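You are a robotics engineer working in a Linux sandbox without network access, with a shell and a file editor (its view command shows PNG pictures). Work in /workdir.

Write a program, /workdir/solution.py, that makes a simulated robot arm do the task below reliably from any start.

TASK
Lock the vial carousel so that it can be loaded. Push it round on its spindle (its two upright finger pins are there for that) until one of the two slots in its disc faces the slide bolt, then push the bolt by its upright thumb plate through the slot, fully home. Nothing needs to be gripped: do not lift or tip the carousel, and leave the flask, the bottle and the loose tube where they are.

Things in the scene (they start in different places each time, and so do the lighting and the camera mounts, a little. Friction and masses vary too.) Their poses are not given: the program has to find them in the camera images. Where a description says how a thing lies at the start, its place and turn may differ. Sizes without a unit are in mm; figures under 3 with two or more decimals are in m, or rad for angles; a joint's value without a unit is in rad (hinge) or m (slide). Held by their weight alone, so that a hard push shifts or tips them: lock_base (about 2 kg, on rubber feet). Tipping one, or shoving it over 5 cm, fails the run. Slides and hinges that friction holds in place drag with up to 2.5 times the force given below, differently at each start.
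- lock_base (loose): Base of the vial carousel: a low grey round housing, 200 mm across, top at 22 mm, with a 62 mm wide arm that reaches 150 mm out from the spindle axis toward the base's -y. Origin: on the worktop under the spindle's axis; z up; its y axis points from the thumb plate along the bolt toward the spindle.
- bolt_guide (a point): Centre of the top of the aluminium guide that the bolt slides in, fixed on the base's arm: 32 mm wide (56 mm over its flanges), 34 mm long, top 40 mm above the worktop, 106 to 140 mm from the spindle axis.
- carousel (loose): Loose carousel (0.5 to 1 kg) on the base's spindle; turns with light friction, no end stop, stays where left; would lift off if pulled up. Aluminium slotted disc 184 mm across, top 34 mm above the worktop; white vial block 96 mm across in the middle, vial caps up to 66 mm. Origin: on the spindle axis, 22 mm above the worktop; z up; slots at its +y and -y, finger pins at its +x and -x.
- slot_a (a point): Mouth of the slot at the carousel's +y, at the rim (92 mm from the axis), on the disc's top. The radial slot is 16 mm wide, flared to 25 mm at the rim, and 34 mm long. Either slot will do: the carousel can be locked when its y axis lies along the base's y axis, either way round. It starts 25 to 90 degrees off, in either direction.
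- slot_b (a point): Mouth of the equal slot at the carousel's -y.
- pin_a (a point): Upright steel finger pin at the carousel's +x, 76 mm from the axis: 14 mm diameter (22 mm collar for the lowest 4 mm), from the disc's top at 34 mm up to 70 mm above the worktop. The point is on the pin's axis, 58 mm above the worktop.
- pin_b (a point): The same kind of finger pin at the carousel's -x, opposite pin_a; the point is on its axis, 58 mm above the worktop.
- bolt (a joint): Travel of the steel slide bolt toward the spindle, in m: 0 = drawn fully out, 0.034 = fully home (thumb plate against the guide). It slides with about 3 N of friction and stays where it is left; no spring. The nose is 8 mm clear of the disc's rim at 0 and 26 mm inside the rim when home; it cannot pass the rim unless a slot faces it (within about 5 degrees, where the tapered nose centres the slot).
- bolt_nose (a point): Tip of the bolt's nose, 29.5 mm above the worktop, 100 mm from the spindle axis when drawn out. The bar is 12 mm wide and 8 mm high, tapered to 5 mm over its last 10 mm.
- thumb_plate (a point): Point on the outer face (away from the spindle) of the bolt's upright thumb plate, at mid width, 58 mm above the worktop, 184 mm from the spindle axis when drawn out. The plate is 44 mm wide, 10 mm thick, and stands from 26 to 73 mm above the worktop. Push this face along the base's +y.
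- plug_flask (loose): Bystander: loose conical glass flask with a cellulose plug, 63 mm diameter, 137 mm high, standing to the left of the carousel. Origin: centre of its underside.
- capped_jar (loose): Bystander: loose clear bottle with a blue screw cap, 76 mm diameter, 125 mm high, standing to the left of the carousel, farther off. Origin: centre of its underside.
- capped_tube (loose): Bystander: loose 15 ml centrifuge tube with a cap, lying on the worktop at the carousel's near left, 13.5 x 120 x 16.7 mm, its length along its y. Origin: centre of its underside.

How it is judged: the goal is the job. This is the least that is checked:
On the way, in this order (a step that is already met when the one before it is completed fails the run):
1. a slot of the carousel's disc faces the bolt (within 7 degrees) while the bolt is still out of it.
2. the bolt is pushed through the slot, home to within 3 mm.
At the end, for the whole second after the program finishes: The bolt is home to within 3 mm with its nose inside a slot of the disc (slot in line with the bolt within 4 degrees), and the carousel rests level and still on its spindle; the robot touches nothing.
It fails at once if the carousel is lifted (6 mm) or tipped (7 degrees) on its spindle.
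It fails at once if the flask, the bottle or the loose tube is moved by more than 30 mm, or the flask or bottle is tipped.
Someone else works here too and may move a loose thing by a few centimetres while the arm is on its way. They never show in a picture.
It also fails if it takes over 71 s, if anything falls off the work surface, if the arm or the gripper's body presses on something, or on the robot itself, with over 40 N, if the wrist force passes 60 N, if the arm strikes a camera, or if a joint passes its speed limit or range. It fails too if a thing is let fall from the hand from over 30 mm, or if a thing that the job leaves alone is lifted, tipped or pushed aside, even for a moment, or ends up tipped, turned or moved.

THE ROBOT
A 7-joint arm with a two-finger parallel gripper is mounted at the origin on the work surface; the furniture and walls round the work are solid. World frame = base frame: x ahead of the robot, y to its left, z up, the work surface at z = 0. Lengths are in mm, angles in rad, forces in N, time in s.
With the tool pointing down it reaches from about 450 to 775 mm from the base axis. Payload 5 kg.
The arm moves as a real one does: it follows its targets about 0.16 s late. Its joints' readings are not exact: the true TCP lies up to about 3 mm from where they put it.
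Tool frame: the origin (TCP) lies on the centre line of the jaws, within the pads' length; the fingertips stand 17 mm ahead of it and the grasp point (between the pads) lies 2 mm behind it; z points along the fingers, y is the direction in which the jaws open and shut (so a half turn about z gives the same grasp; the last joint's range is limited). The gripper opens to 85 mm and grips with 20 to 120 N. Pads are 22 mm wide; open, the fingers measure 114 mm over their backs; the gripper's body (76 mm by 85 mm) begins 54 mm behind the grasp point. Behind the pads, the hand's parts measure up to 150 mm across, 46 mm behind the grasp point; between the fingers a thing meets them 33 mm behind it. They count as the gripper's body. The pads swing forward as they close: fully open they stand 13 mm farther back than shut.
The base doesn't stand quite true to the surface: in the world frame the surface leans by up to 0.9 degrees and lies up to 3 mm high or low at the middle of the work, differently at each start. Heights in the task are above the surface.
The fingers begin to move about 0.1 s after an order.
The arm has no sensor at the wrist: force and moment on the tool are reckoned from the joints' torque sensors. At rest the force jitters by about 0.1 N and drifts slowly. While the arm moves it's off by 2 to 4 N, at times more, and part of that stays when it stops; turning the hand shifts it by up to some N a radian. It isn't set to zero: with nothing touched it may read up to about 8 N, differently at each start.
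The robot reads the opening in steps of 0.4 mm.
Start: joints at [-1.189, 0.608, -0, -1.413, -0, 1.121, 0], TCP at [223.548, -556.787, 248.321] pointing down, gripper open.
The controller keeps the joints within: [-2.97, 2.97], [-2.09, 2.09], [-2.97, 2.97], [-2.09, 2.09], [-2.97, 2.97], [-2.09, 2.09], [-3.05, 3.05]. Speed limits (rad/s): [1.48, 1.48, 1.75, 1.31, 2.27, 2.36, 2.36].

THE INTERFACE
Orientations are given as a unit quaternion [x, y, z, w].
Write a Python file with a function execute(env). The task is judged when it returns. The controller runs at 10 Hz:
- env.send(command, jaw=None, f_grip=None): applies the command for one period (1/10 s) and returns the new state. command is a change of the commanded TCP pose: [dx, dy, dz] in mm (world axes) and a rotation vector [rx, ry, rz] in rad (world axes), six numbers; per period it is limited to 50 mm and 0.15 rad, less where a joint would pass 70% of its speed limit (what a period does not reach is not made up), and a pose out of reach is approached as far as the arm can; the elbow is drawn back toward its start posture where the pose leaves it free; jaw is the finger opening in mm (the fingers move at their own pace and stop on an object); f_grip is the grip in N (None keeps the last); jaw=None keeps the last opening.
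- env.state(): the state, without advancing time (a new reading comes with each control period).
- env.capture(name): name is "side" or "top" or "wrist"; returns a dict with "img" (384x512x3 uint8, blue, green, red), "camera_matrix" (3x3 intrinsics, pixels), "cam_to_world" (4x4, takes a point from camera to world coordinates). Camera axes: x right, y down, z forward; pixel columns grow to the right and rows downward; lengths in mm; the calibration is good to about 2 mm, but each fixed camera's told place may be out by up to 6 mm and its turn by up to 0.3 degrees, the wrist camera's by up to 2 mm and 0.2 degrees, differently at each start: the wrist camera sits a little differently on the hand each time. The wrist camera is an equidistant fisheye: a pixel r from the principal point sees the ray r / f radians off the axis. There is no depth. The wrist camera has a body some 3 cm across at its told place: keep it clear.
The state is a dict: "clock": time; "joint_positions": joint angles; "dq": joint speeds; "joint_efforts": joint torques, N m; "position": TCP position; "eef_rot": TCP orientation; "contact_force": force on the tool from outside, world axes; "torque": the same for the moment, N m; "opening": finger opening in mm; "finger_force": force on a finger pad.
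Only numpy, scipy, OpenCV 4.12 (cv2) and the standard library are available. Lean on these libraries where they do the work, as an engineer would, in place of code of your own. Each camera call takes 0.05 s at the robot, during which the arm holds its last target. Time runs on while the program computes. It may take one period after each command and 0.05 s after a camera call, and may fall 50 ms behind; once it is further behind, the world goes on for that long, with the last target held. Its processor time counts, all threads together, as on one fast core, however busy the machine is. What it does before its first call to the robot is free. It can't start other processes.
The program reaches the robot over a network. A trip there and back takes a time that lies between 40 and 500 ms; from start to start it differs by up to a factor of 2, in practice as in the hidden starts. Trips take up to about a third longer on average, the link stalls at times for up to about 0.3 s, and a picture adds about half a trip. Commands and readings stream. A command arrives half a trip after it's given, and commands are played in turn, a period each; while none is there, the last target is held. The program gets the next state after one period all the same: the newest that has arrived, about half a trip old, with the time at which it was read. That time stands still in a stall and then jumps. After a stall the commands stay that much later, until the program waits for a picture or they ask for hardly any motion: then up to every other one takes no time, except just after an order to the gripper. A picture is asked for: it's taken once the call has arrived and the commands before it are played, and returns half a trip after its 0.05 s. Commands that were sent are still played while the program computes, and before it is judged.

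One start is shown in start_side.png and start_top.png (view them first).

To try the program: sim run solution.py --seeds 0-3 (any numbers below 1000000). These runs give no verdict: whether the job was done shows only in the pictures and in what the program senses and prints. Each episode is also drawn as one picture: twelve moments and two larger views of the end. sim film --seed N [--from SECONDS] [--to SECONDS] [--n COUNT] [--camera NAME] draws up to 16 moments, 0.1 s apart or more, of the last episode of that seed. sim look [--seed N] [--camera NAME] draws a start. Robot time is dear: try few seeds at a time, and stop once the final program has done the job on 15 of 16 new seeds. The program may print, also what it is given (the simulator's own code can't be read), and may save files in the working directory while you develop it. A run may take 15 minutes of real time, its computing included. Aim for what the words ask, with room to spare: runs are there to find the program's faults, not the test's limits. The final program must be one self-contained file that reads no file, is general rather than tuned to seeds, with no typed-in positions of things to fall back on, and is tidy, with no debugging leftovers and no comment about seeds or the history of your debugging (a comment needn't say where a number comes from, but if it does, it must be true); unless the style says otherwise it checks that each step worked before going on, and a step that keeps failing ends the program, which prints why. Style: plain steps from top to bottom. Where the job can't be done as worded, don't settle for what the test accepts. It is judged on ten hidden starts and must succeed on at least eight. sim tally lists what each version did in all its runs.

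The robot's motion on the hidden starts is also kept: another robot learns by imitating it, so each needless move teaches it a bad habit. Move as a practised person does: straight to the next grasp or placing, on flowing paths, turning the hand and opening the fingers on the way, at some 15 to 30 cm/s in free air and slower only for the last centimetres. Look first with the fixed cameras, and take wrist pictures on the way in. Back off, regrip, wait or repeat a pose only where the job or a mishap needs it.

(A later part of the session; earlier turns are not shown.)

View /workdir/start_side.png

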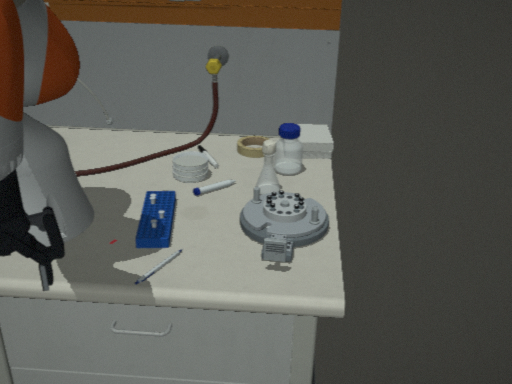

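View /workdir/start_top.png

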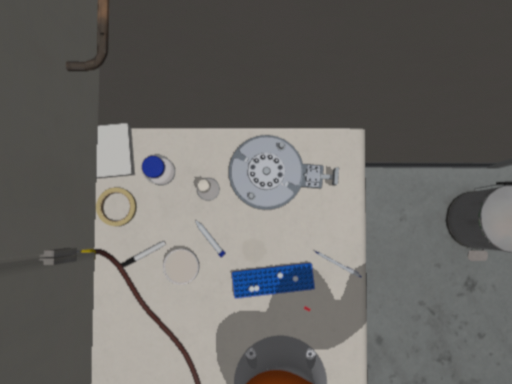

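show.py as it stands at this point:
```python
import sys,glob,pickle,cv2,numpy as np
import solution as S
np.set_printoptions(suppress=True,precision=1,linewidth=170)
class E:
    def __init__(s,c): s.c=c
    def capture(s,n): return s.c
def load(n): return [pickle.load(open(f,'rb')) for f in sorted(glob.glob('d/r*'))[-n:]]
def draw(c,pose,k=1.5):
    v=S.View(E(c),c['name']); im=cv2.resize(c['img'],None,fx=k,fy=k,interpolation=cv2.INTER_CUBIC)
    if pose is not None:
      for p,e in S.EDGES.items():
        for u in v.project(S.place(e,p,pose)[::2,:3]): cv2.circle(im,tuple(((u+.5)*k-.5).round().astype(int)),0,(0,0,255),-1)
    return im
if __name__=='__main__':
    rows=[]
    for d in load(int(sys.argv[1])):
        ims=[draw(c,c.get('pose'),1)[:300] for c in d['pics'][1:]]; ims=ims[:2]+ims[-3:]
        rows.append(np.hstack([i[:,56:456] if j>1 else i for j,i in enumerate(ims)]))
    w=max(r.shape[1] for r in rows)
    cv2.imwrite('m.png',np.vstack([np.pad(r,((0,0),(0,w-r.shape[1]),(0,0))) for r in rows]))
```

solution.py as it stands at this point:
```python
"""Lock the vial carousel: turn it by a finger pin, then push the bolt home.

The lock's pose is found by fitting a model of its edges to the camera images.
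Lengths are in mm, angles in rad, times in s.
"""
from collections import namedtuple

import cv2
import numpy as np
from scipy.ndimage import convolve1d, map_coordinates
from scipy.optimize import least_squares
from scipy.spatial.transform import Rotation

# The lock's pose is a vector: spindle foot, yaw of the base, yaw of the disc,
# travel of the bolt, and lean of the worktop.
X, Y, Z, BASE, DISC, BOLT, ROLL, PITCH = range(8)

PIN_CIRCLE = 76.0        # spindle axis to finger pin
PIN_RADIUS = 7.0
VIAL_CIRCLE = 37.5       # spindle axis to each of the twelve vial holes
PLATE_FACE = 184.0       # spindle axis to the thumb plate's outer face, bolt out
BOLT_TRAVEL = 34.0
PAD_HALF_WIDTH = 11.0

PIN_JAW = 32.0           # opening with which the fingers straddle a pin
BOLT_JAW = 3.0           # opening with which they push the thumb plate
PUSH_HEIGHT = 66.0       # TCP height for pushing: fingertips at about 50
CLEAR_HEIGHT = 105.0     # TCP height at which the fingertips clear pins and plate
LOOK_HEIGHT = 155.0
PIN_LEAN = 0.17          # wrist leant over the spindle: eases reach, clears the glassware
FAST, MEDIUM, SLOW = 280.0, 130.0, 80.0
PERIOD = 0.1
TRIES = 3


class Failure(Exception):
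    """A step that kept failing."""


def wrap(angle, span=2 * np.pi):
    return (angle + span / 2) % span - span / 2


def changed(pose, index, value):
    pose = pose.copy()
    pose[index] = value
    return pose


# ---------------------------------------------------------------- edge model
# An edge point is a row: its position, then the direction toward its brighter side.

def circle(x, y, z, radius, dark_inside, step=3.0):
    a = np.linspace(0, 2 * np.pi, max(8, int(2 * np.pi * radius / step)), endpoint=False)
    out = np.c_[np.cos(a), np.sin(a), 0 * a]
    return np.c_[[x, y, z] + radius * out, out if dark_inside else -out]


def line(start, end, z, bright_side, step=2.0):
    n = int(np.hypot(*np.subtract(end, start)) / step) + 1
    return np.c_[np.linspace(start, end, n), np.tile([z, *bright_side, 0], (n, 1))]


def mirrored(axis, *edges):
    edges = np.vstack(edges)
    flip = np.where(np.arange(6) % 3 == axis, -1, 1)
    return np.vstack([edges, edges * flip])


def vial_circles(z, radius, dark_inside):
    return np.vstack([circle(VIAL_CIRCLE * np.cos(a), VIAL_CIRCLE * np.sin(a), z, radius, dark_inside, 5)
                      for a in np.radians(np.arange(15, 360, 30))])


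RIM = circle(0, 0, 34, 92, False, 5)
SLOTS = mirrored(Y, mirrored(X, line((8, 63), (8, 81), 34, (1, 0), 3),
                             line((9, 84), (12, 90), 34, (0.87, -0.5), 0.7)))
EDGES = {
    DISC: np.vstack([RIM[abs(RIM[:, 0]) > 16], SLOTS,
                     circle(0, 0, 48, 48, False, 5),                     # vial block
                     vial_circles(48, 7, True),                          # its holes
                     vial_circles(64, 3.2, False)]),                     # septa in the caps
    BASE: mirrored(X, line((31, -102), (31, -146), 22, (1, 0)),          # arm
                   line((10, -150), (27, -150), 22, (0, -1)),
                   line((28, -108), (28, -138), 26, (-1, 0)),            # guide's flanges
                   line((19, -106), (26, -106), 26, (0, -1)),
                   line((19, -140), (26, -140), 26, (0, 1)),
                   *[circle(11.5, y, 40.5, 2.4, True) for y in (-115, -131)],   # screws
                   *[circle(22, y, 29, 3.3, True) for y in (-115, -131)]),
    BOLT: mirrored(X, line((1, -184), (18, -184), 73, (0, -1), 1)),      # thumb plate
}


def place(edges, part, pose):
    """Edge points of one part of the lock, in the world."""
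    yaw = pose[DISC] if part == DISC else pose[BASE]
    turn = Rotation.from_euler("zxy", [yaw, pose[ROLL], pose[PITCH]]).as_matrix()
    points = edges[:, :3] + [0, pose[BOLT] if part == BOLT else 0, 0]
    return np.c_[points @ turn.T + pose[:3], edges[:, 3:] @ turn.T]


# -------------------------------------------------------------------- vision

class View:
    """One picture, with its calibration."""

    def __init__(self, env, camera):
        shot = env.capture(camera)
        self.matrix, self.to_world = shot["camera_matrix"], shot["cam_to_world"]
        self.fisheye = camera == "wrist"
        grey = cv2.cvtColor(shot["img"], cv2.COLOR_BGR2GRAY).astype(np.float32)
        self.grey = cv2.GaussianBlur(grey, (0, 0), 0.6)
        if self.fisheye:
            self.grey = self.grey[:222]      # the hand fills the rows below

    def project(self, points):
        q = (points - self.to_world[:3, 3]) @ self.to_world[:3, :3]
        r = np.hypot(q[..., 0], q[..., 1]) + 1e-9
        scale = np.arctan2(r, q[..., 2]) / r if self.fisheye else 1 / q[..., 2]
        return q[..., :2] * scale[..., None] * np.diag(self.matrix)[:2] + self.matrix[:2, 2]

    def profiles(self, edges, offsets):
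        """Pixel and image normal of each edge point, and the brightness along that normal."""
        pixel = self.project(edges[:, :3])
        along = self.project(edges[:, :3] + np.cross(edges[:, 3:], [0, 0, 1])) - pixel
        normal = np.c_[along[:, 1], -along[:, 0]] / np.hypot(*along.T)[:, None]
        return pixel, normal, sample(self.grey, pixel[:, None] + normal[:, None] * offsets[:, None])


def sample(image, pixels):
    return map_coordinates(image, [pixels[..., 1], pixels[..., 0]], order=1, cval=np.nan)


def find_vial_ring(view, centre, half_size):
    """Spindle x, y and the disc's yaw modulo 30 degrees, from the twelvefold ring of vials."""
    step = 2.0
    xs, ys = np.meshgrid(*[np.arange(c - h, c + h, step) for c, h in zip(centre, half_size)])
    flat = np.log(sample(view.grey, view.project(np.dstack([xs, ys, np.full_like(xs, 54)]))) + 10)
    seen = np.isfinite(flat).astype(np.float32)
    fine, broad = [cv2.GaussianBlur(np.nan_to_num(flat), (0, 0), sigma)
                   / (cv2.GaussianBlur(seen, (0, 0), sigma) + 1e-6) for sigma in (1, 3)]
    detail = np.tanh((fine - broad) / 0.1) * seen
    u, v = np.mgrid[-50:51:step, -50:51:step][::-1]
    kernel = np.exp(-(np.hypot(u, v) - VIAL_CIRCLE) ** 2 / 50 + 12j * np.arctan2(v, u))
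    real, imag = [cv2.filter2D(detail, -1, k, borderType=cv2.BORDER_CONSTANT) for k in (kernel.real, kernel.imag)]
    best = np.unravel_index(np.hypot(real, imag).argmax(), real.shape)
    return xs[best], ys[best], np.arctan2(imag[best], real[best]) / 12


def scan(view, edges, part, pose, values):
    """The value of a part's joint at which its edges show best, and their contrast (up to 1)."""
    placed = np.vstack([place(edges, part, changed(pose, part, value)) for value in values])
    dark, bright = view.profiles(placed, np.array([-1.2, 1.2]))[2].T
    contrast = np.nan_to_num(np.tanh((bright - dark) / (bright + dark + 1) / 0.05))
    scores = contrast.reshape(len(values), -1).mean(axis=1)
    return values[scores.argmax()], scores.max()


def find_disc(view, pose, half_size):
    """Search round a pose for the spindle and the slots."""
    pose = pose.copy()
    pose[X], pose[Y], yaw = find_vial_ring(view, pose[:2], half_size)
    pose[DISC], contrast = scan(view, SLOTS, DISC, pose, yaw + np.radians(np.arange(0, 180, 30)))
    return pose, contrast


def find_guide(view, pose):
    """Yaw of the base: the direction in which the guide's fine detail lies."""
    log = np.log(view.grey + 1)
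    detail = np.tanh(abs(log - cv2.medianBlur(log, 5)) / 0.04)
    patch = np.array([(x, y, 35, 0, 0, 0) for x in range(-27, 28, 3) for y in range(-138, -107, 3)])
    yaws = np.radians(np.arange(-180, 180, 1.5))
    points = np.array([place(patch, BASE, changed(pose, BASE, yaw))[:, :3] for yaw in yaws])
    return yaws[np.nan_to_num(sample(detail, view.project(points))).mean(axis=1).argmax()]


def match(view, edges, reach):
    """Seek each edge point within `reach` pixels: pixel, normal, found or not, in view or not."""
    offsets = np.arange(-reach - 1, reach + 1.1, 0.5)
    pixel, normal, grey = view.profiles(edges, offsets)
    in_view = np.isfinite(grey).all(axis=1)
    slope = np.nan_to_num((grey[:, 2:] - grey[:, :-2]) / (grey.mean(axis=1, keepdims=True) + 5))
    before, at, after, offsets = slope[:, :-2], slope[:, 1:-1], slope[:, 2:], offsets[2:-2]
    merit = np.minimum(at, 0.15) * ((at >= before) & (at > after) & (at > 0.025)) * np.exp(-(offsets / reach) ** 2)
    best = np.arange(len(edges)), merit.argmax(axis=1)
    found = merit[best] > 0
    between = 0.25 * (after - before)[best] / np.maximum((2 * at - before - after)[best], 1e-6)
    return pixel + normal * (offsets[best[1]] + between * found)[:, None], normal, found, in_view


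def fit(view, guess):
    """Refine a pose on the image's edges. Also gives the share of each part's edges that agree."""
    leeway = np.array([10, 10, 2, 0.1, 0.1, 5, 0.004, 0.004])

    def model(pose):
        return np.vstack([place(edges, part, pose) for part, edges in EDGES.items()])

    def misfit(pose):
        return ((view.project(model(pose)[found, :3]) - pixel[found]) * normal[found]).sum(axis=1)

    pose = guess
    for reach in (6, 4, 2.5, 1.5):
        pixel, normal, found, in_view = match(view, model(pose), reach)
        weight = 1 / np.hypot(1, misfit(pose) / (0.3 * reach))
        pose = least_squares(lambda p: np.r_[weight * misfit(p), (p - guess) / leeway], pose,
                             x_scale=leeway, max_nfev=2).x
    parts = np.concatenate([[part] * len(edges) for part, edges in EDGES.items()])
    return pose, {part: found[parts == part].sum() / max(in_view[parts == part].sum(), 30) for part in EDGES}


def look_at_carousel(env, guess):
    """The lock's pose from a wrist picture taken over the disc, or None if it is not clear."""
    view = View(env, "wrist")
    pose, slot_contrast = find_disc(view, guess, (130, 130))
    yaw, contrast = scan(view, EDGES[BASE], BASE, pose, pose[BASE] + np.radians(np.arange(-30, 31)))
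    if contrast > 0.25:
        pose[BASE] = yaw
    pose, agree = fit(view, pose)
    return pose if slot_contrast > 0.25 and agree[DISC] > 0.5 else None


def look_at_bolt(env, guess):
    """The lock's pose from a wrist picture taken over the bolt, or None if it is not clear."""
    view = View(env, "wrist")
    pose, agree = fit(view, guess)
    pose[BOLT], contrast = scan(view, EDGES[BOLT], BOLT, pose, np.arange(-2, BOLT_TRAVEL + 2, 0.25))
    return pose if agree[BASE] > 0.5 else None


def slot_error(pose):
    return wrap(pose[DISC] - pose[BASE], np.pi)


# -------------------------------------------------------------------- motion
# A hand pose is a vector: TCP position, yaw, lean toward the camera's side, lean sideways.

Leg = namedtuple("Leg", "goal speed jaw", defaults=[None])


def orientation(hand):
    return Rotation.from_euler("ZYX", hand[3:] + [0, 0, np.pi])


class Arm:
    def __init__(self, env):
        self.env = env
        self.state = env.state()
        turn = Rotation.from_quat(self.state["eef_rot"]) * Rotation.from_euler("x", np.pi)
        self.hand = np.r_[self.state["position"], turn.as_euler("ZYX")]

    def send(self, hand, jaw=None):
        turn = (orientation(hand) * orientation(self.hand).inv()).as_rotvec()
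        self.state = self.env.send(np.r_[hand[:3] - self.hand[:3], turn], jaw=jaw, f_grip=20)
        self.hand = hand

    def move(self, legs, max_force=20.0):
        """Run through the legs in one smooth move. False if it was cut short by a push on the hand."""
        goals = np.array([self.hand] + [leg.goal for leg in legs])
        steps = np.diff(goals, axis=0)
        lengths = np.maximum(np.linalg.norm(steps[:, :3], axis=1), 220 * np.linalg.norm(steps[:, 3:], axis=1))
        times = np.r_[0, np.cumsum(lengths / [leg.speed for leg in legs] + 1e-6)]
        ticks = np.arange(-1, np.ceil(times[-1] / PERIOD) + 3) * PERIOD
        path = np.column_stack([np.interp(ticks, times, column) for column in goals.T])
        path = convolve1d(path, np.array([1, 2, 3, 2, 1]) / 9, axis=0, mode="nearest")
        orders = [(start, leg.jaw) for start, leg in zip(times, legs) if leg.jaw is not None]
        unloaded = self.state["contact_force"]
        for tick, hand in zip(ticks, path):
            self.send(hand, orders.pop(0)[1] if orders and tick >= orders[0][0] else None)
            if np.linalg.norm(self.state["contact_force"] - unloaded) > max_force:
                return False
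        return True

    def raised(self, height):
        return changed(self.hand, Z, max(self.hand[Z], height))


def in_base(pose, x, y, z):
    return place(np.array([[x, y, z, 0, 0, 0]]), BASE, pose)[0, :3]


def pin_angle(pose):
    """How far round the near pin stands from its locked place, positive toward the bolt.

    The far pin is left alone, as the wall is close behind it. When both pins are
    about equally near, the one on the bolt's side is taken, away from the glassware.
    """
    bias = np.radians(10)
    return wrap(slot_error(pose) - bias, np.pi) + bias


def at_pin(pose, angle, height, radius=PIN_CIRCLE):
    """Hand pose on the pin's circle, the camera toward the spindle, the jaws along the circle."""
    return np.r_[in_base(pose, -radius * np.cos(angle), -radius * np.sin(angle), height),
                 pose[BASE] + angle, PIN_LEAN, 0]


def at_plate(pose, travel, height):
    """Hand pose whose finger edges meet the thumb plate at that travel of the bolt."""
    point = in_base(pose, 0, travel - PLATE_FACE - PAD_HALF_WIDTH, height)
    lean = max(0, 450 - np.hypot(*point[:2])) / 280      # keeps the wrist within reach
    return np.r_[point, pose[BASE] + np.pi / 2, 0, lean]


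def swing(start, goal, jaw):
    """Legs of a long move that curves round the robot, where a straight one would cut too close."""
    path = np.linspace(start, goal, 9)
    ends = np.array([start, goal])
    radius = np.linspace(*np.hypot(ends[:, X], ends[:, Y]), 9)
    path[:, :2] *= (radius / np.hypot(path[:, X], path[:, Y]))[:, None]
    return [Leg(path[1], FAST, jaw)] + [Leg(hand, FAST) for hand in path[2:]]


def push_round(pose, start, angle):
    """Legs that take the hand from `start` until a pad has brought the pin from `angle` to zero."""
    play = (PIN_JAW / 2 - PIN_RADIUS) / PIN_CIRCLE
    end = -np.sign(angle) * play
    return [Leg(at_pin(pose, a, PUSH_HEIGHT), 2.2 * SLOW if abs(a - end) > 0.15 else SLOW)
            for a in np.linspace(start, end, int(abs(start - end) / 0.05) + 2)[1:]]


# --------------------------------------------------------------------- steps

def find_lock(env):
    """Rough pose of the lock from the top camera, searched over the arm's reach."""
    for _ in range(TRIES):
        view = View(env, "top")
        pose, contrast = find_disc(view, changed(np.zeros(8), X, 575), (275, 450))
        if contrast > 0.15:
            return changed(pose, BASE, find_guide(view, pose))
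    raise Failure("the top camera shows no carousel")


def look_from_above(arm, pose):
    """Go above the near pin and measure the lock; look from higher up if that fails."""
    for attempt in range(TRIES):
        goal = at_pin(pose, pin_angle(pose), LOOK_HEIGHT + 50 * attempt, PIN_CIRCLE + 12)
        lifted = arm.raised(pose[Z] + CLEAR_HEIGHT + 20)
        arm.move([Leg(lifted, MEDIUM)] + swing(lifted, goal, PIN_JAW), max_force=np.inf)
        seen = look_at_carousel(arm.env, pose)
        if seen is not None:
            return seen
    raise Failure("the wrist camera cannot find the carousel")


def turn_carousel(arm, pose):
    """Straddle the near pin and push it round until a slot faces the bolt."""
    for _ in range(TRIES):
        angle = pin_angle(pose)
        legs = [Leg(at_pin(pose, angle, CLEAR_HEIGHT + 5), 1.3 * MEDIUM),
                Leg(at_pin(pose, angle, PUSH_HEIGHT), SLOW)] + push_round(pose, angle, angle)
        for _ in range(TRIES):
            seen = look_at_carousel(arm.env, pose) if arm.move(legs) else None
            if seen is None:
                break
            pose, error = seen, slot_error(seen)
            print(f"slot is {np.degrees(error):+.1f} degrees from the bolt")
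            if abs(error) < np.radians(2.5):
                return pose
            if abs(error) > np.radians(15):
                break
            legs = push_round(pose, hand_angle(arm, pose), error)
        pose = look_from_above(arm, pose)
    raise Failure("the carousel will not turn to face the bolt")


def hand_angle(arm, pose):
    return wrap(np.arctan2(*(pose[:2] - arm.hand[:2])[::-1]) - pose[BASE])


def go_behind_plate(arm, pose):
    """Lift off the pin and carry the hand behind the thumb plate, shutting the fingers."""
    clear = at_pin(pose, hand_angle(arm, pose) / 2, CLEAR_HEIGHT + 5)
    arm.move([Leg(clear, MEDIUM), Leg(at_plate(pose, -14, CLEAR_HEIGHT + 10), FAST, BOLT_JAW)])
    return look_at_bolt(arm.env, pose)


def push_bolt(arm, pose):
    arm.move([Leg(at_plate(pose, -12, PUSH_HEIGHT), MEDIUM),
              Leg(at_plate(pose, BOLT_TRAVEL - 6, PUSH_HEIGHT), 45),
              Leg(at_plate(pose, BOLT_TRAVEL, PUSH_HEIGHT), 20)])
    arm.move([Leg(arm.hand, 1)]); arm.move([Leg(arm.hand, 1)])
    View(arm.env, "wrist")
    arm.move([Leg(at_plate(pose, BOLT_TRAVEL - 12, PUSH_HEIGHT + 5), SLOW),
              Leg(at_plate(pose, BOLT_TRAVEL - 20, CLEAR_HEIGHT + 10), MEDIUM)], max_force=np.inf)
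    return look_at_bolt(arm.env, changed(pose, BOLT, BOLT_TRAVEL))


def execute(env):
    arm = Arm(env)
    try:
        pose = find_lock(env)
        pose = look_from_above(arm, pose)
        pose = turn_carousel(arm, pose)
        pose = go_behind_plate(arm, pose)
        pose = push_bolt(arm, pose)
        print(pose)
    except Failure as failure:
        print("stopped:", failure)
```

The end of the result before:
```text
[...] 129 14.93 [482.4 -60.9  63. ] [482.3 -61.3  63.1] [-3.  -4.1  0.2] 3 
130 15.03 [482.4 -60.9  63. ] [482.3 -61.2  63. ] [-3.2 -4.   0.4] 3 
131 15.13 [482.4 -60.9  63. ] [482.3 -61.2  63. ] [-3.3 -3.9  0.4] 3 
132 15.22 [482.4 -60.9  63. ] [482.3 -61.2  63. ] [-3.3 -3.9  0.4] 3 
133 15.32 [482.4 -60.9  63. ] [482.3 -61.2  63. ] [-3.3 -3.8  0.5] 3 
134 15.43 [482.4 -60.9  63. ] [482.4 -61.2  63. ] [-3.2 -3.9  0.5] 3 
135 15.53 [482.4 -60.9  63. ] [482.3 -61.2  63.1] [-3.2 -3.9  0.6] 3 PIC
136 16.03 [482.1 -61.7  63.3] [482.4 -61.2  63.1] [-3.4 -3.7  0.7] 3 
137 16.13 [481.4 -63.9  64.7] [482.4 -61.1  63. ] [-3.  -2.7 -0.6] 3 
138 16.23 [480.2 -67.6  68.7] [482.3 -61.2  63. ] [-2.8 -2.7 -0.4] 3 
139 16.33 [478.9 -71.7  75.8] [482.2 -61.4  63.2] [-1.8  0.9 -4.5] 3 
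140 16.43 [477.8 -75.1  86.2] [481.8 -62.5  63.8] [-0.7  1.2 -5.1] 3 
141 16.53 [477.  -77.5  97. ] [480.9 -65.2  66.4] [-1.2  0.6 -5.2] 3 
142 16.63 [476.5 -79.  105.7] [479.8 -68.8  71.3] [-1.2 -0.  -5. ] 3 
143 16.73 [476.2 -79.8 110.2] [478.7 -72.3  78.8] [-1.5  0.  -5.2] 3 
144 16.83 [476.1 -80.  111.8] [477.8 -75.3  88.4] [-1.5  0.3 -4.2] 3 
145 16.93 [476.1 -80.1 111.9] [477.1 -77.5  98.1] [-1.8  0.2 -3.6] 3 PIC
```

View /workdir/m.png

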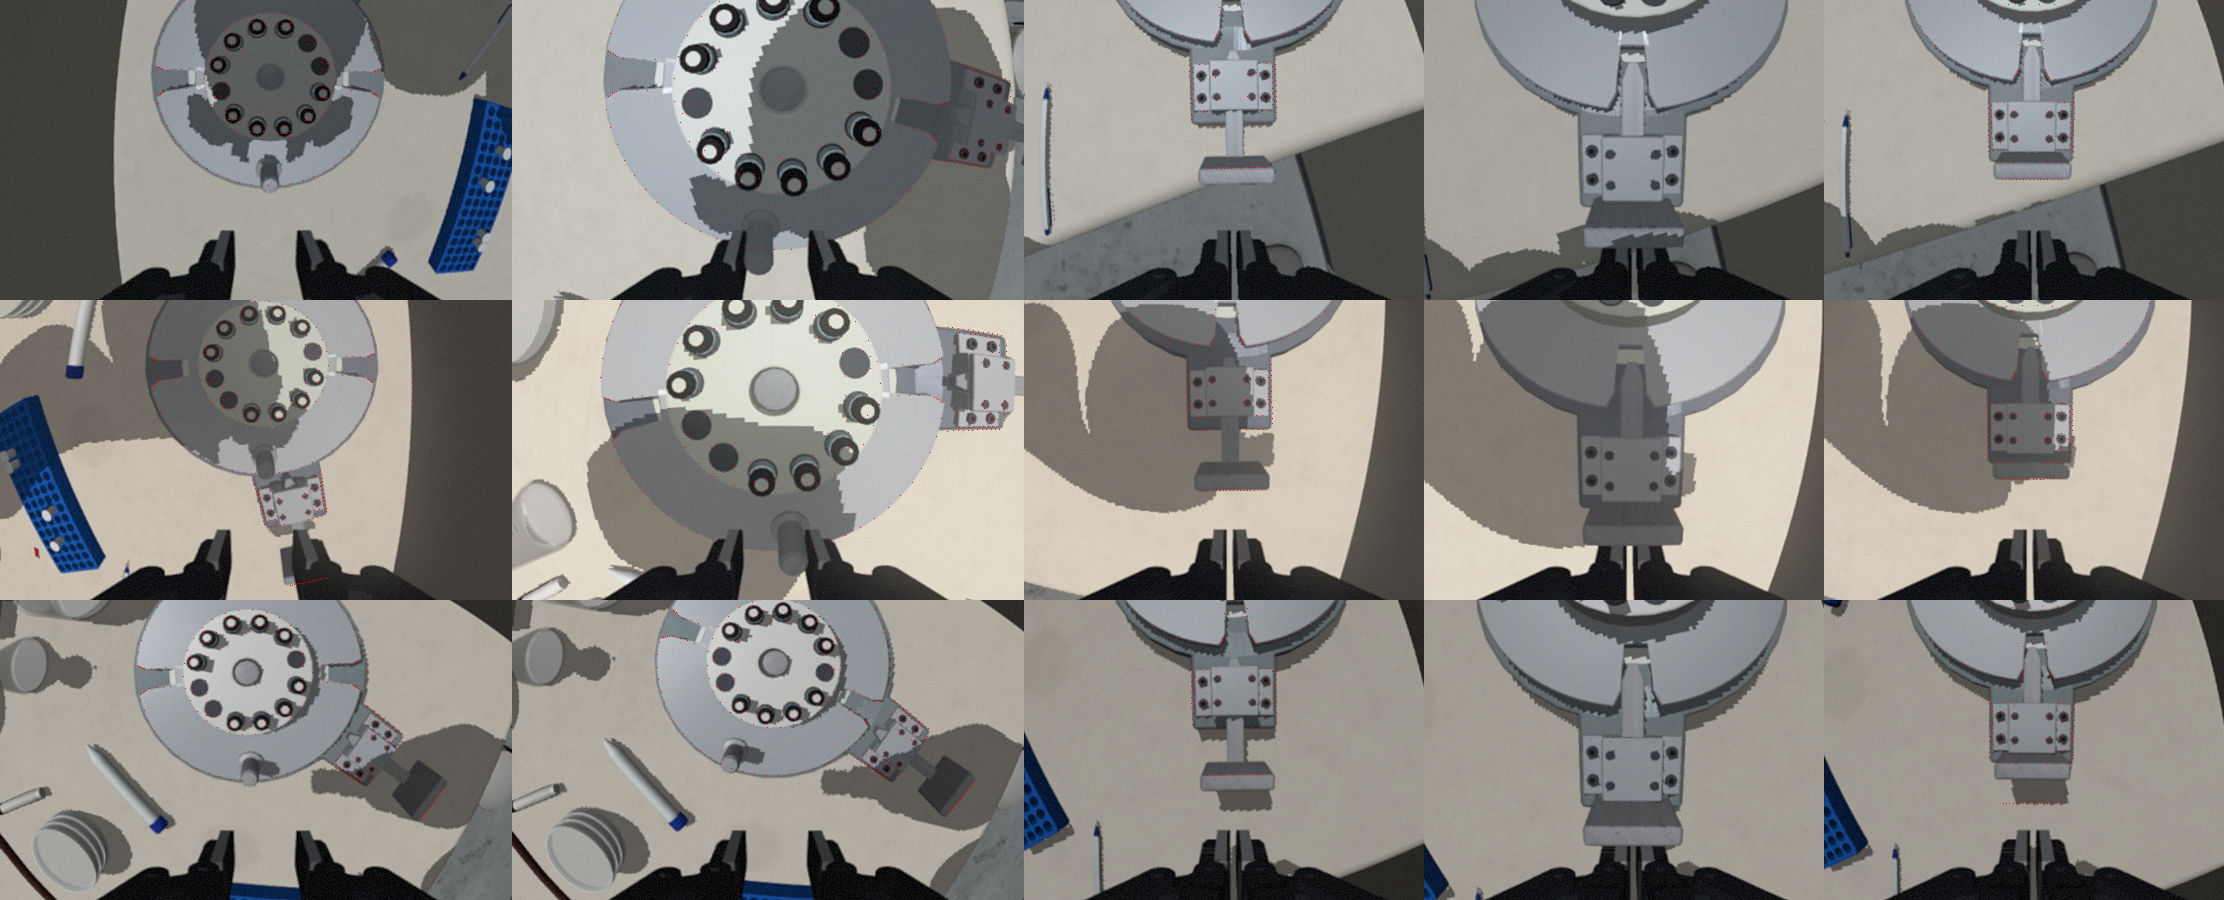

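```bash
cd /workdir; cat > plot.py <<'E'
from show import *
def plot(n,name='m.png'):
  rows=[]
  for d in load(n):
    im=np.full((260,1500,3),255,'u1'); t=np.array([s['clock'] for p,s in d['log']]); F=np.array([s['contact_force'] for p,s in d['log']]); F=F-F[30]
    P=np.array([s['position'] for p,s in d['log']]); sp=np.linalg.norm(np.gradient(P,axis=0),axis=1)/np.maximum(np.gradient(t),.05)
    for v in range(-20,21,10): cv2.line(im,(0,130-v*6),(1500,130-v*6),(210,210,210))
    for k in range(20): cv2.putText(im,str(k),(k*80,255),0,.4,(0,0,0))
    for y,c in ((F[:,0]*6,(0,0,255)),(F[:,1]*6,(0,160,0)),(F[:,2]*6,(255,0,0)),(P[:,2]-130,(0,0,0)),(sp*.6-120,(200,0,200))):
        cv2.polylines(im,[np.c_[t*80,130-y].astype('i4')],0,c)
    for c in d['pics']: x=int(c['s']['clock']*80); cv2.line(im,(x,0),(x,260),(0,200,255))
    rows.append(im)
  cv2.imwrite(name,np.vstack(rows))
if __name__=='__main__': plot(int(sys.argv[1]))
E
python3 plot.py 3; cat > t4.py <<'E'
from show import *
from scipy.spatial.transform import Rotation
def rv(c,pose,z,s=1/6):
    v=S.View(E(c),'wrist'); x,y=np.meshgrid(np.arange(-25,25,s),np.arange(-50,-200,-s)); e=np.c_[x.ravel(),y.ravel(),np.full(x.size,z),np.zeros((x.size,3))]
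    m=v.project(S.place(e,S.BASE,pose)[:,:3]).reshape(*x.shape,2).astype('f4'); im=cv2.convertScaleAbs(cv2.remap(c['img'],m,None,cv2.INTER_CUBIC),alpha=1.3)
    for yy in ((-184,-174,-150,-140) if z>50 else (-100,-66,-76,-58)): cv2.line(im,(0,int((-50-yy)/s)),(110,int((-50-yy)/s)),(0,0,255))
    return im
o=[]
for d in load(3):
    P=[c for c in d['pics'] if c.get('fn')=='look_at_bolt']
    o.append(np.hstack([np.vstack([rv(c,c['pose'],33.5)[:450],rv(c,c['pose'],73)[450:]]) for c in P]))
cv2.imwrite('m2.png',np.hstack(o))
E
python3 t4.py
```

View /workdir/m.png

View /workdir/m2.png

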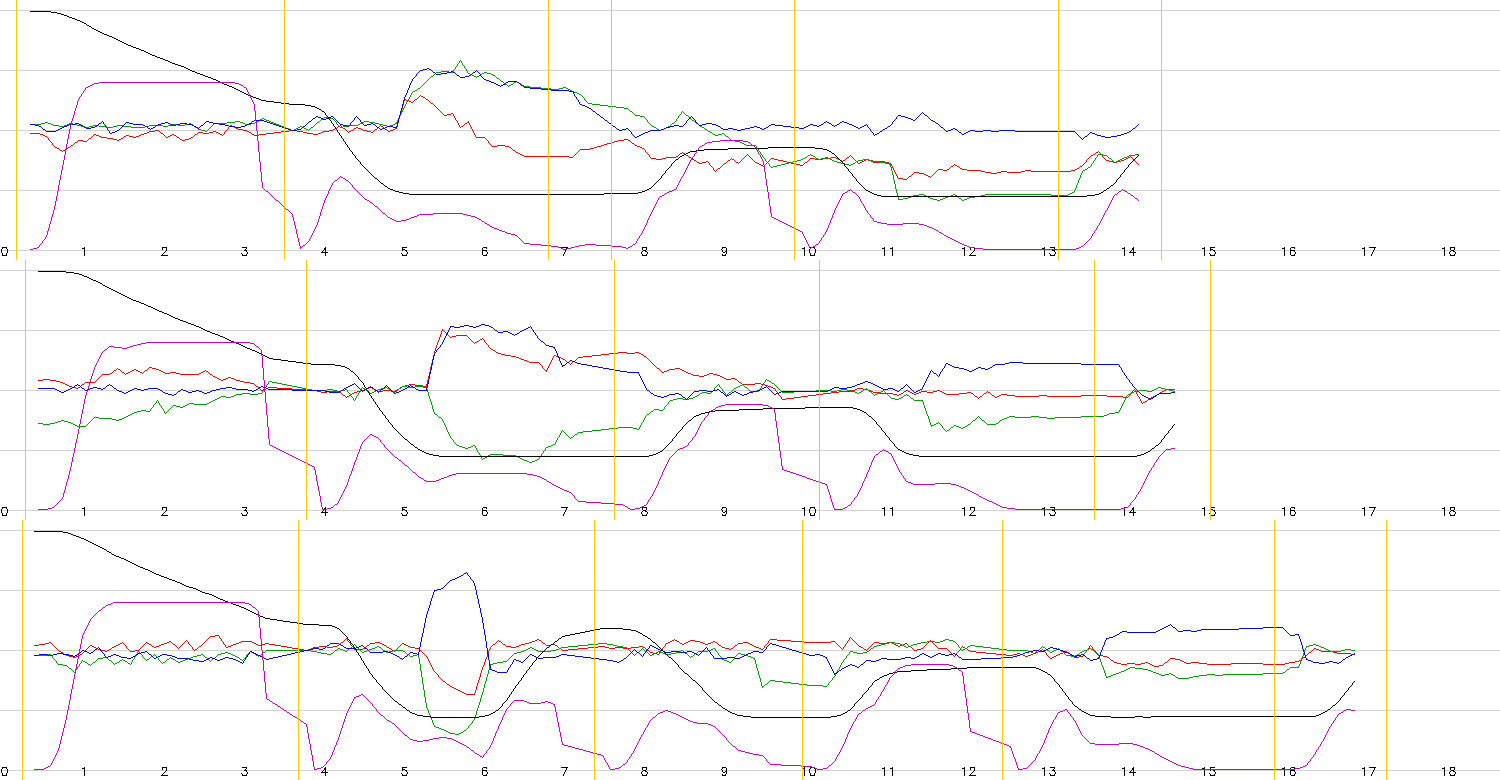

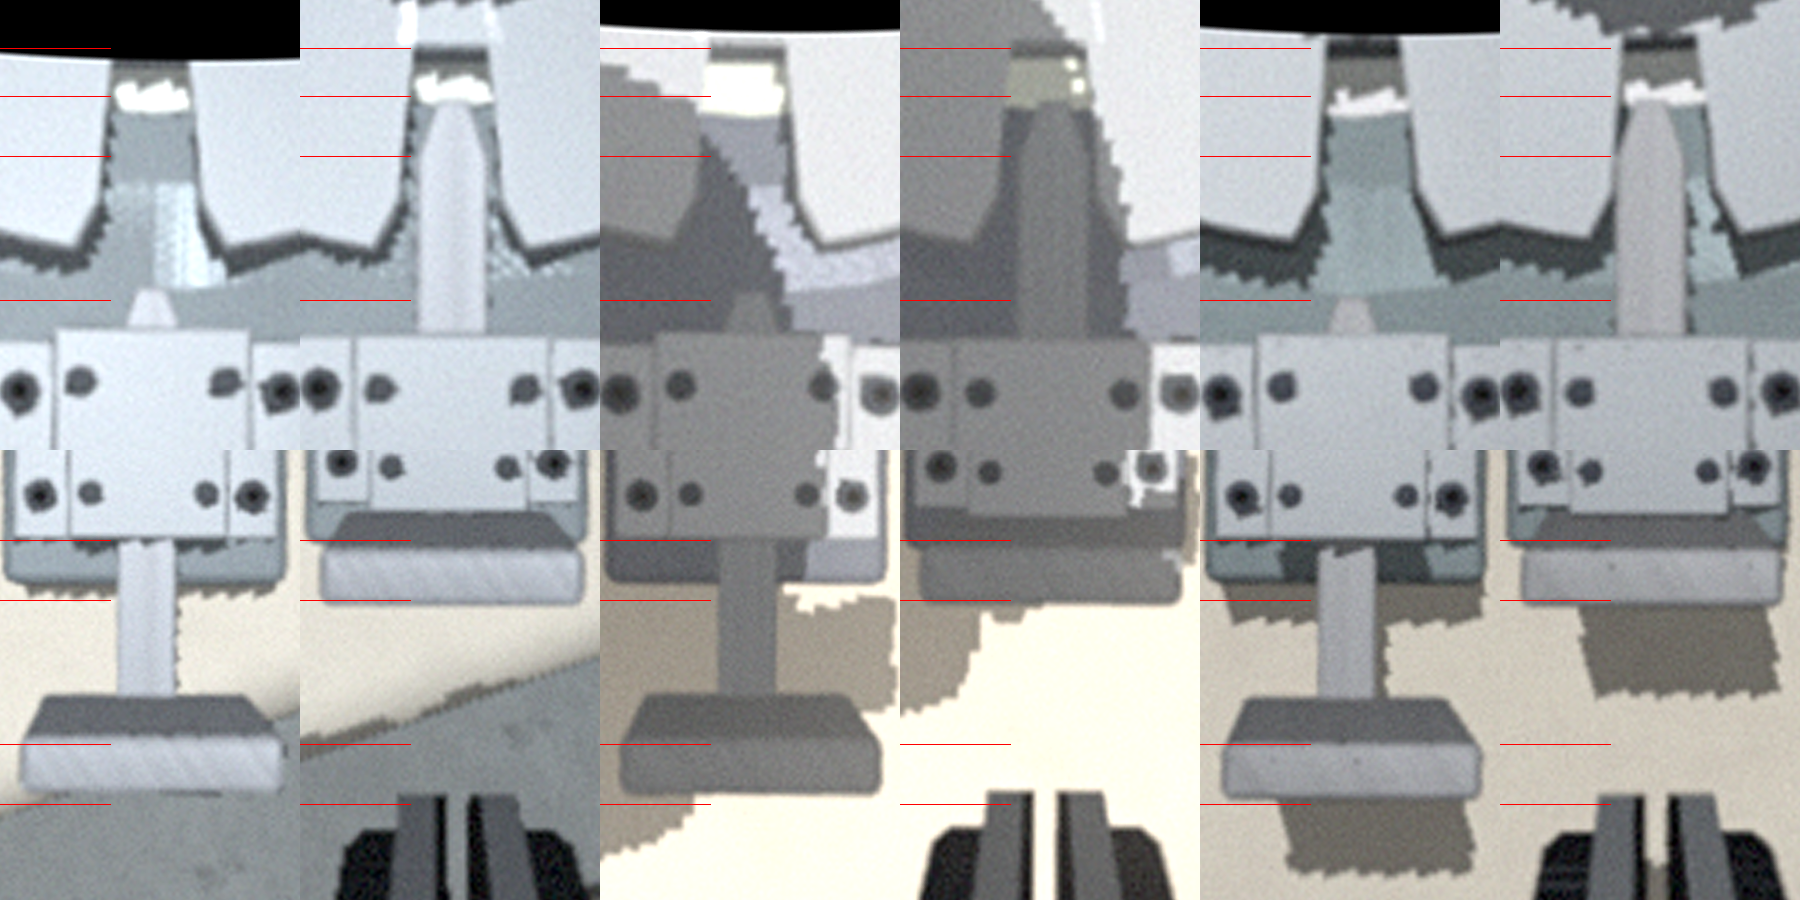

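```bash
cd /workdir; cat > edit.py <<'E'
s=open('solution.py').read()
def rep(a,b):
    global s
    assert s.count(a)==1,a
    s=s.replace(a,b)
def between(a,b,new):
    global s
    i=s.index(a); j=s.index(b,i) if b else len(s); s=s[:i]+new+s[j:]
between('PIN_JAW =','class Failure','''PIN_JAW = 44.0           # opening with which the fingers straddle a pin
BOLT_JAW = 3.0           # opening with which they push the thumb plate
PIN_PLAY = PIN_JAW / 2 - PIN_RADIUS
GIVE = 1.3               # the arm and fingers yield about this much in a push
PUSH_HEIGHT = 65.0       # TCP height for pushing: fingertips at about 50
CLEAR_HEIGHT = 112.0     # TCP height at which the fingertips clear pins and plate
LOOK_HEIGHT = 150.0
PIN_LEAN = 0.17          # wrist leant over the spindle: eases reach, clears the glassware
SLOT_TOLERANCE = np.radians(3.0)

FAST, MEDIUM, SLOW, CREEP = 280.0, 160.0, 55.0, 20.0     # mm/s
TURN_RADIUS = 250.0      # a turn of the hand counts as a path of this length per radian
PERIOD = 0.1
TRIES = 3


''')
rep('''    BOLT: mirrored(X, line((1, -184), (18, -184), 73, (0, -1), 1)),      # thumb plate
}
''','''}
BOLT_EDGES = [line((-18, -183.6), (18, -183.6), 73, (0, -1)),            # thumb plate's top
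              line((-18, -174.3), (18, -174.3), 73, (0, -1)),
              mirrored(X, line((2.8, -101), (4.6, -106), 33.5, (-0.94, -0.33), 0.5))]   # tapered nose
''')
between('    def __init__(self, env, camera):','    def project','''    def __init__(self, shot, fisheye, rows=None):
        self.matrix, self.to_world = shot["camera_matrix"], shot["cam_to_world"]
        self.fisheye = fisheye
        grey = cv2.cvtColor(shot["img"][:rows], cv2.COLOR_BGR2GRAY).astype(np.float32)
        self.grey = cv2.GaussianBlur(grey, (0, 0), 0.6)

''')
between('def scan(','def find_guide','''def scan(view, edges, part, pose, values):
    """How clearly the edges show (-1 to 1) at each value of their part's joint."""
    placed = np.vstack([place(edges, part, changed(pose, part, value)) for value in values])
    dark, bright = view.profiles(placed, np.array([-1.2, 1.2]))[2].T
    contrast = np.nan_to_num(np.tanh((bright - dark) / (bright + dark + 1) / 0.05))
    return contrast.reshape(len(values), -1).mean(axis=1)


def find_disc(view, pose, half_size):
    """Search round a pose for the spindle and the slots. Also gives how clearly the slots show."""
    pose = pose.copy()
    pose[X], pose[Y], yaw = find_vial_ring(view, pose[:2], half_size)
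    yaws = yaw + np.radians(np.arange(0, 180, 30))
    scores = scan(view, SLOTS, DISC, pose, yaws)
    return changed(pose, DISC, yaws[scores.argmax()]), scores.max()


''')
between('def look_at_carousel','def slot_error','''def look_at_carousel(arm, guess):
    """The lock's pose from a wrist picture taken over the disc, or None if it is not clear."""
    view = View(arm.picture("wrist"), fisheye=True, rows=222)      # the hand fills the rows below
    pose, slot_score = find_disc(view, guess, (130, 130))
    yaws = pose[BASE] + np.radians(np.arange(-30, 31))
    scores = scan(view, EDGES[BASE], BASE, pose, yaws)
    if scores.max() > 0.25:                                        # else the base's arm is out of view
        pose[BASE] = yaws[scores.argmax()]
    pose, agree = fit(view, pose)
    return pose if slot_score > 0.25 and agree[DISC] > 0.5 else None


def look_at_bolt(arm, guess):
    """The lock's pose from a wrist picture taken over the bolt, or None if it is not clear."""
    view = View(arm.picture("wrist"), fisheye=True)
    pose, agree = fit(view, guess)
    travels = np.arange(-3, BOLT_TRAVEL + 3, 0.2)
    scores = sum(abs(scan(view, edges, BOLT, pose, travels)) for edges in BOLT_EDGES)
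    pose[BOLT] = travels[gaussian_filter1d(scores, 3).argmax()]
    return pose if agree[BASE] > 0.5 else None


''')
rep('convolve1d, map','convolve1d, gaussian_filter1d, map')
between('class Arm:',None,'''def hand_of(state):
    turn = Rotation.from_quat(state["eef_rot"]) * Rotation.from_euler("x", np.pi)
    return np.r_[state["position"], turn.as_euler("ZYX")]


class Arm:
    """Keeps track of the commanded hand pose and streams smooth moves."""

    def __init__(self, env):
        self.env = env
        self.hand = hand_of(env.state())

    def picture(self, camera):
        """Take a picture. If the arm has come to rest short of its command, go on from there."""
        shot = self.env.capture(camera)
        state = self.env.state()
        if abs(state["dq"]).max() < 0.05 and path_length(hand_of(state) - self.hand) > 5:
            self.hand = hand_of(state)
        return shot

    def move(self, legs, max_force=25.0):
        """Run through the legs in one smooth move. False if a push on the hand cut it short."""
        goals = np.array([self.hand] + [leg.goal for leg in legs])
        durations = path_length(np.diff(goals, axis=0)) / [leg.speed for leg in legs]
        times = np.r_[0, np.cumsum(durations + 1e-6)]
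        ticks = np.arange(-1, np.ceil(times[-1] / PERIOD) + 3) * PERIOD
        path = np.column_stack([np.interp(ticks, times, column) for column in goals.T])
        path = convolve1d(path, np.array([1, 2, 3, 2, 1]) / 9, axis=0, mode="nearest")
        orders = [(start, leg.jaw) for start, leg in zip(times, legs) if leg.jaw is not None]
        force_before = self.env.state()["contact_force"]
        for tick, hand in zip(ticks, path):
            jaw = orders.pop(0)[1] if orders and tick >= orders[0][0] else None
            turn = (orientation(hand) * orientation(self.hand).inv()).as_rotvec()
            state = self.env.send(np.r_[hand[:3] - self.hand[:3], turn], jaw=jaw, f_grip=20)
            self.hand = hand
            if np.linalg.norm(state["contact_force"] - force_before) > max_force:
                return False
        return True


def path_length(step):
    return np.maximum(np.linalg.norm(step[..., :3], axis=-1),
                      TURN_RADIUS * np.linalg.norm(step[..., 3:], axis=-1))


def in_base(pose, x, y, z):
    return place(np.array([[x, y, z, 0, 0, 0]]), BASE, pose)[0, :3]


def pin_angle(pose):
    """How far round the near pin stands from its locked place, positive toward the bolt.

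    The far pin is left alone, as the wall is close behind it. When both pins are
    about equally near, the one on the bolt's side is taken, away from the glassware.
    """
    bias = np.radians(10)
    return wrap(slot_error(pose) - bias, np.pi) + bias


def at_pin(pose, angle, height, aside=0.0, radius=PIN_CIRCLE):
    """Hand pose astride a pin at that angle, the camera toward the spindle.

    `aside` shifts the hand along its jaws, toward greater angles.
    """
    point = in_base(changed(pose, BASE, pose[BASE] + angle), -radius, -aside, height)
    return np.r_[point, pose[BASE] + angle, PIN_LEAN, 0]


def at_plate(pose, travel, height):
    """Hand pose whose finger edges meet the thumb plate at that travel of the bolt."""
    point = in_base(pose, 0, travel - PLATE_FACE - PAD_HALF_WIDTH, height)
    lean = max(0, 450 - np.hypot(*point[:2])) / 280      # keeps the wrist within reach
    return np.r_[point, pose[BASE] + np.pi / 2, 0, lean]


def swing(start, goal, jaw):
    """Legs of a long move that curves round the robot, where a straight one would cut too close."""
    path = np.linspace(start, goal, 9)
    radius = np.hypot(path[:, X], path[:, Y])
    path[:, :2] *= (np.linspace(radius[0], radius[-1], 9) / radius)[:, None]
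    return [Leg(path[1], FAST, jaw)] + [Leg(hand, FAST) for hand in path[2:]]


def onto_pin(pose):
    """Legs that lower the fingers astride the pin, leaving the pushing pad a level run-up."""
    angle = pin_angle(pose)
    aside = 0.4 * PIN_PLAY * np.sign(angle)
    return [Leg(at_pin(pose, angle, CLEAR_HEIGHT - 5, aside), MEDIUM),
            Leg(at_pin(pose, angle, PUSH_HEIGHT, aside), 2 * SLOW)]


def push_round(pose):
    """Legs that bring a pad against the pin and push it along its circle to its locked place."""
    angle = pin_angle(pose)
    aside = -(PIN_PLAY + GIVE) * np.sign(angle)
    arc = np.linspace(angle, 0, int(abs(angle) / 0.05) + 2)
    return [Leg(at_pin(pose, angle, PUSH_HEIGHT, aside), SLOW)] + [
        Leg(at_pin(pose, a, PUSH_HEIGHT, aside), TURN_RADIUS * (1.0 if abs(a) > 0.1 else 0.5)) for a in arc[1:]]


# --------------------------------------------------------------------- steps

def find_lock(arm):
    """Rough pose of the lock from the top camera, searched over the arm's reach."""
    for _ in range(TRIES):
        view = View(arm.picture("top"), fisheye=False)
        pose, slot_score = find_disc(view, changed(np.zeros(8), X, 575), (275, 450))
        if slot_score > 0.15:
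            return changed(pose, BASE, find_guide(view, pose))
    raise Failure("the top camera shows no carousel")


def look_from_above(arm, pose):
    """Go above the near pin and measure the lock; look from higher up if that fails."""
    for attempt in range(TRIES):
        start, legs = arm.hand, []
        if start[Z] < pose[Z] + CLEAR_HEIGHT - 10:       # after a mishap: let go and lift first
            start = changed(start, Z, pose[Z] + LOOK_HEIGHT)
            legs = [Leg(arm.hand + [0, 0, 2, 0, 0, 0], CREEP / 2, PIN_JAW + 12), Leg(start, MEDIUM)]
        goal = at_pin(pose, pin_angle(pose), LOOK_HEIGHT + 50 * attempt, radius=PIN_CIRCLE + 10)
        arm.move(legs + swing(start, goal, PIN_JAW), max_force=np.inf)
        seen = look_at_carousel(arm, pose)
        if seen is not None:
            return seen
    raise Failure("the wrist camera cannot find the carousel")


def turn_carousel(arm, pose):
    """Straddle the near pin and push it round until a slot is seen to face the bolt."""
    for _ in range(TRIES):
        pose = look_from_above(arm, pose)
        if abs(slot_error(pose)) < SLOT_TOLERANCE:
            return pose
        legs = onto_pin(pose) + push_round(pose)
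        for _ in range(TRIES):
            seen = look_at_carousel(arm, pose) if arm.move(legs) else None
            if seen is None:
                break
            pose = seen
            print(f"slot is {np.degrees(slot_error(pose)):+.1f} degrees from the bolt")
            if abs(slot_error(pose)) < SLOT_TOLERANCE:
                return pose
            pin = at_pin(pose, pin_angle(pose), PUSH_HEIGHT)
            if np.linalg.norm((pin - arm.hand)[:2]) > PIN_PLAY + 5:     # not between the fingers
                break
            legs = push_round(pose)
    raise Failure("the carousel will not turn to face the bolt")


def go_behind_plate(arm, pose):
    """Leave the pin, carry the hand over the thumb plate and check that the slot is still in line."""
    for attempt in range(TRIES):
        if attempt:
            pose = turn_carousel(arm, pose)
        free = arm.hand.copy()
        free[:2] += 0.4 * (at_pin(pose, pin_angle(pose), PUSH_HEIGHT) - free)[:2]
        arm.move([Leg(free, SLOW),
                  Leg(changed(free, Z, pose[Z] + CLEAR_HEIGHT), MEDIUM),
                  Leg(at_plate(pose, -14, CLEAR_HEIGHT), FAST, BOLT_JAW)])
        seen = look_at_bolt(arm, pose)
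        if seen is not None and abs(slot_error(seen)) < SLOT_TOLERANCE + np.radians(1):
            return seen
    raise Failure("the slot is not seen in line with the bolt")


def push_bolt(arm, pose):
    """Push the thumb plate until the bolt is seen to be home, then draw the hand clear."""
    target = BOLT_TRAVEL + GIVE
    legs = [Leg(at_plate(pose, -14, PUSH_HEIGHT), MEDIUM),
            Leg(at_plate(pose, target - 5, PUSH_HEIGHT), SLOW)]
    home = False
    for _ in range(TRIES):
        unhindered = arm.move(legs + [Leg(at_plate(pose, target, PUSH_HEIGHT), CREEP)])
        seen = look_at_bolt(arm, pose)
        if seen is None:
            break
        print(f"bolt is at {seen[BOLT]:.1f} of {BOLT_TRAVEL:.0f} mm")
        short = BOLT_TRAVEL - seen[BOLT]
        home = short < 1.2
        if home or not unhindered:
            break
        pose, legs, target = seen, [], target + min(short, 2.5)
    back = arm.hand + at_plate(pose, 0, 0) - at_plate(pose, 8, 0)
    arm.move([Leg(back, SLOW), Leg(changed(back, Z, pose[Z] + CLEAR_HEIGHT), MEDIUM)], max_force=np.inf)
    if not home:
        raise Failure("the bolt is not seen to be home")


def execute(env):
    arm = Arm(env)
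    try:
        pose = find_lock(arm)
        pose = turn_carousel(arm, pose)
        pose = go_behind_plate(arm, pose)
        push_bolt(arm, pose)
        print("the carousel is locked")
    except Failure as failure:
        print("stopped:", failure)
''')
open('solution.py','w').write(s)
E
python3 edit.py; sed -i "s/def capture(s,n): return s.c/def picture(s,n): return s.c/; s/S.View(E(c),c\['name'\])/S.View(c,c['name']=='wrist')/" show.py
cat > t5.py <<'E'
from show import *
np.set_printoptions(precision=2)
k=np.array([1,1,1,57.3,57.3,1,57.3,57.3])
for d in load(3):
    c=d['pics'][0]; p=S.find_lock(E(c)); print('top',p*k); print('   fit',S.fit(S.View(c,False),p)[0]*k)
    for c in d['pics'][1:]:
        if c.get('fn')!='look_at_carousel':
            g=c.get('guess',g if 'g' in dir() else None); p=S.look_at_bolt(E(c),g); print('   bolt',p*k)
E
python3 t5.py
```

```text
top [532.   -44.     0.   -21.    99.81   0.     0.     0.  ]
   fit [532.33 -43.79  -1.49 -20.19  99.9    0.     0.03   0.09]
   bolt [528.04 -42.36  -0.14 -19.48 160.49   2.     0.7   -0.37]
   bolt [527.57 -42.85  -0.34 -19.33 158.36  32.6    0.79  -0.33]
   bolt [527.69 -42.72  -0.39 -19.39 160.59  32.6    0.65  -0.23]
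top [520.   118.     0.     6.    85.39   0.     0.     0.  ]
   fit [522.02 118.16  -2.97   6.39  85.28   0.    -0.03   0.07]
   bolt [522.45 111.97  -2.46   7.35   6.86   1.2    0.06   0.41]
   bolt [521.74 111.87  -2.91   7.65   7.41  32.6   -0.05   0.37]
   bolt [521.86 111.83  -2.87   7.61   7.28  32.6    0.03   0.44]
top [536.    92.     0.   -18.    14.66   0.     0.     0.  ]
   fit [536.97  93.89  -1.15 -17.75  14.73   0.    -0.03   0.07]
   bolt [530.17  92.96  -2.76 -17.05 165.11   0.8    0.05  -0.32]
   bolt [530.11  93.92  -1.59 -17.19 164.84  32.4   -0.06  -0.28]
   bolt [531.13  92.43  -4.01 -17.48 164.41  33.     0.06  -0.3 ]
```

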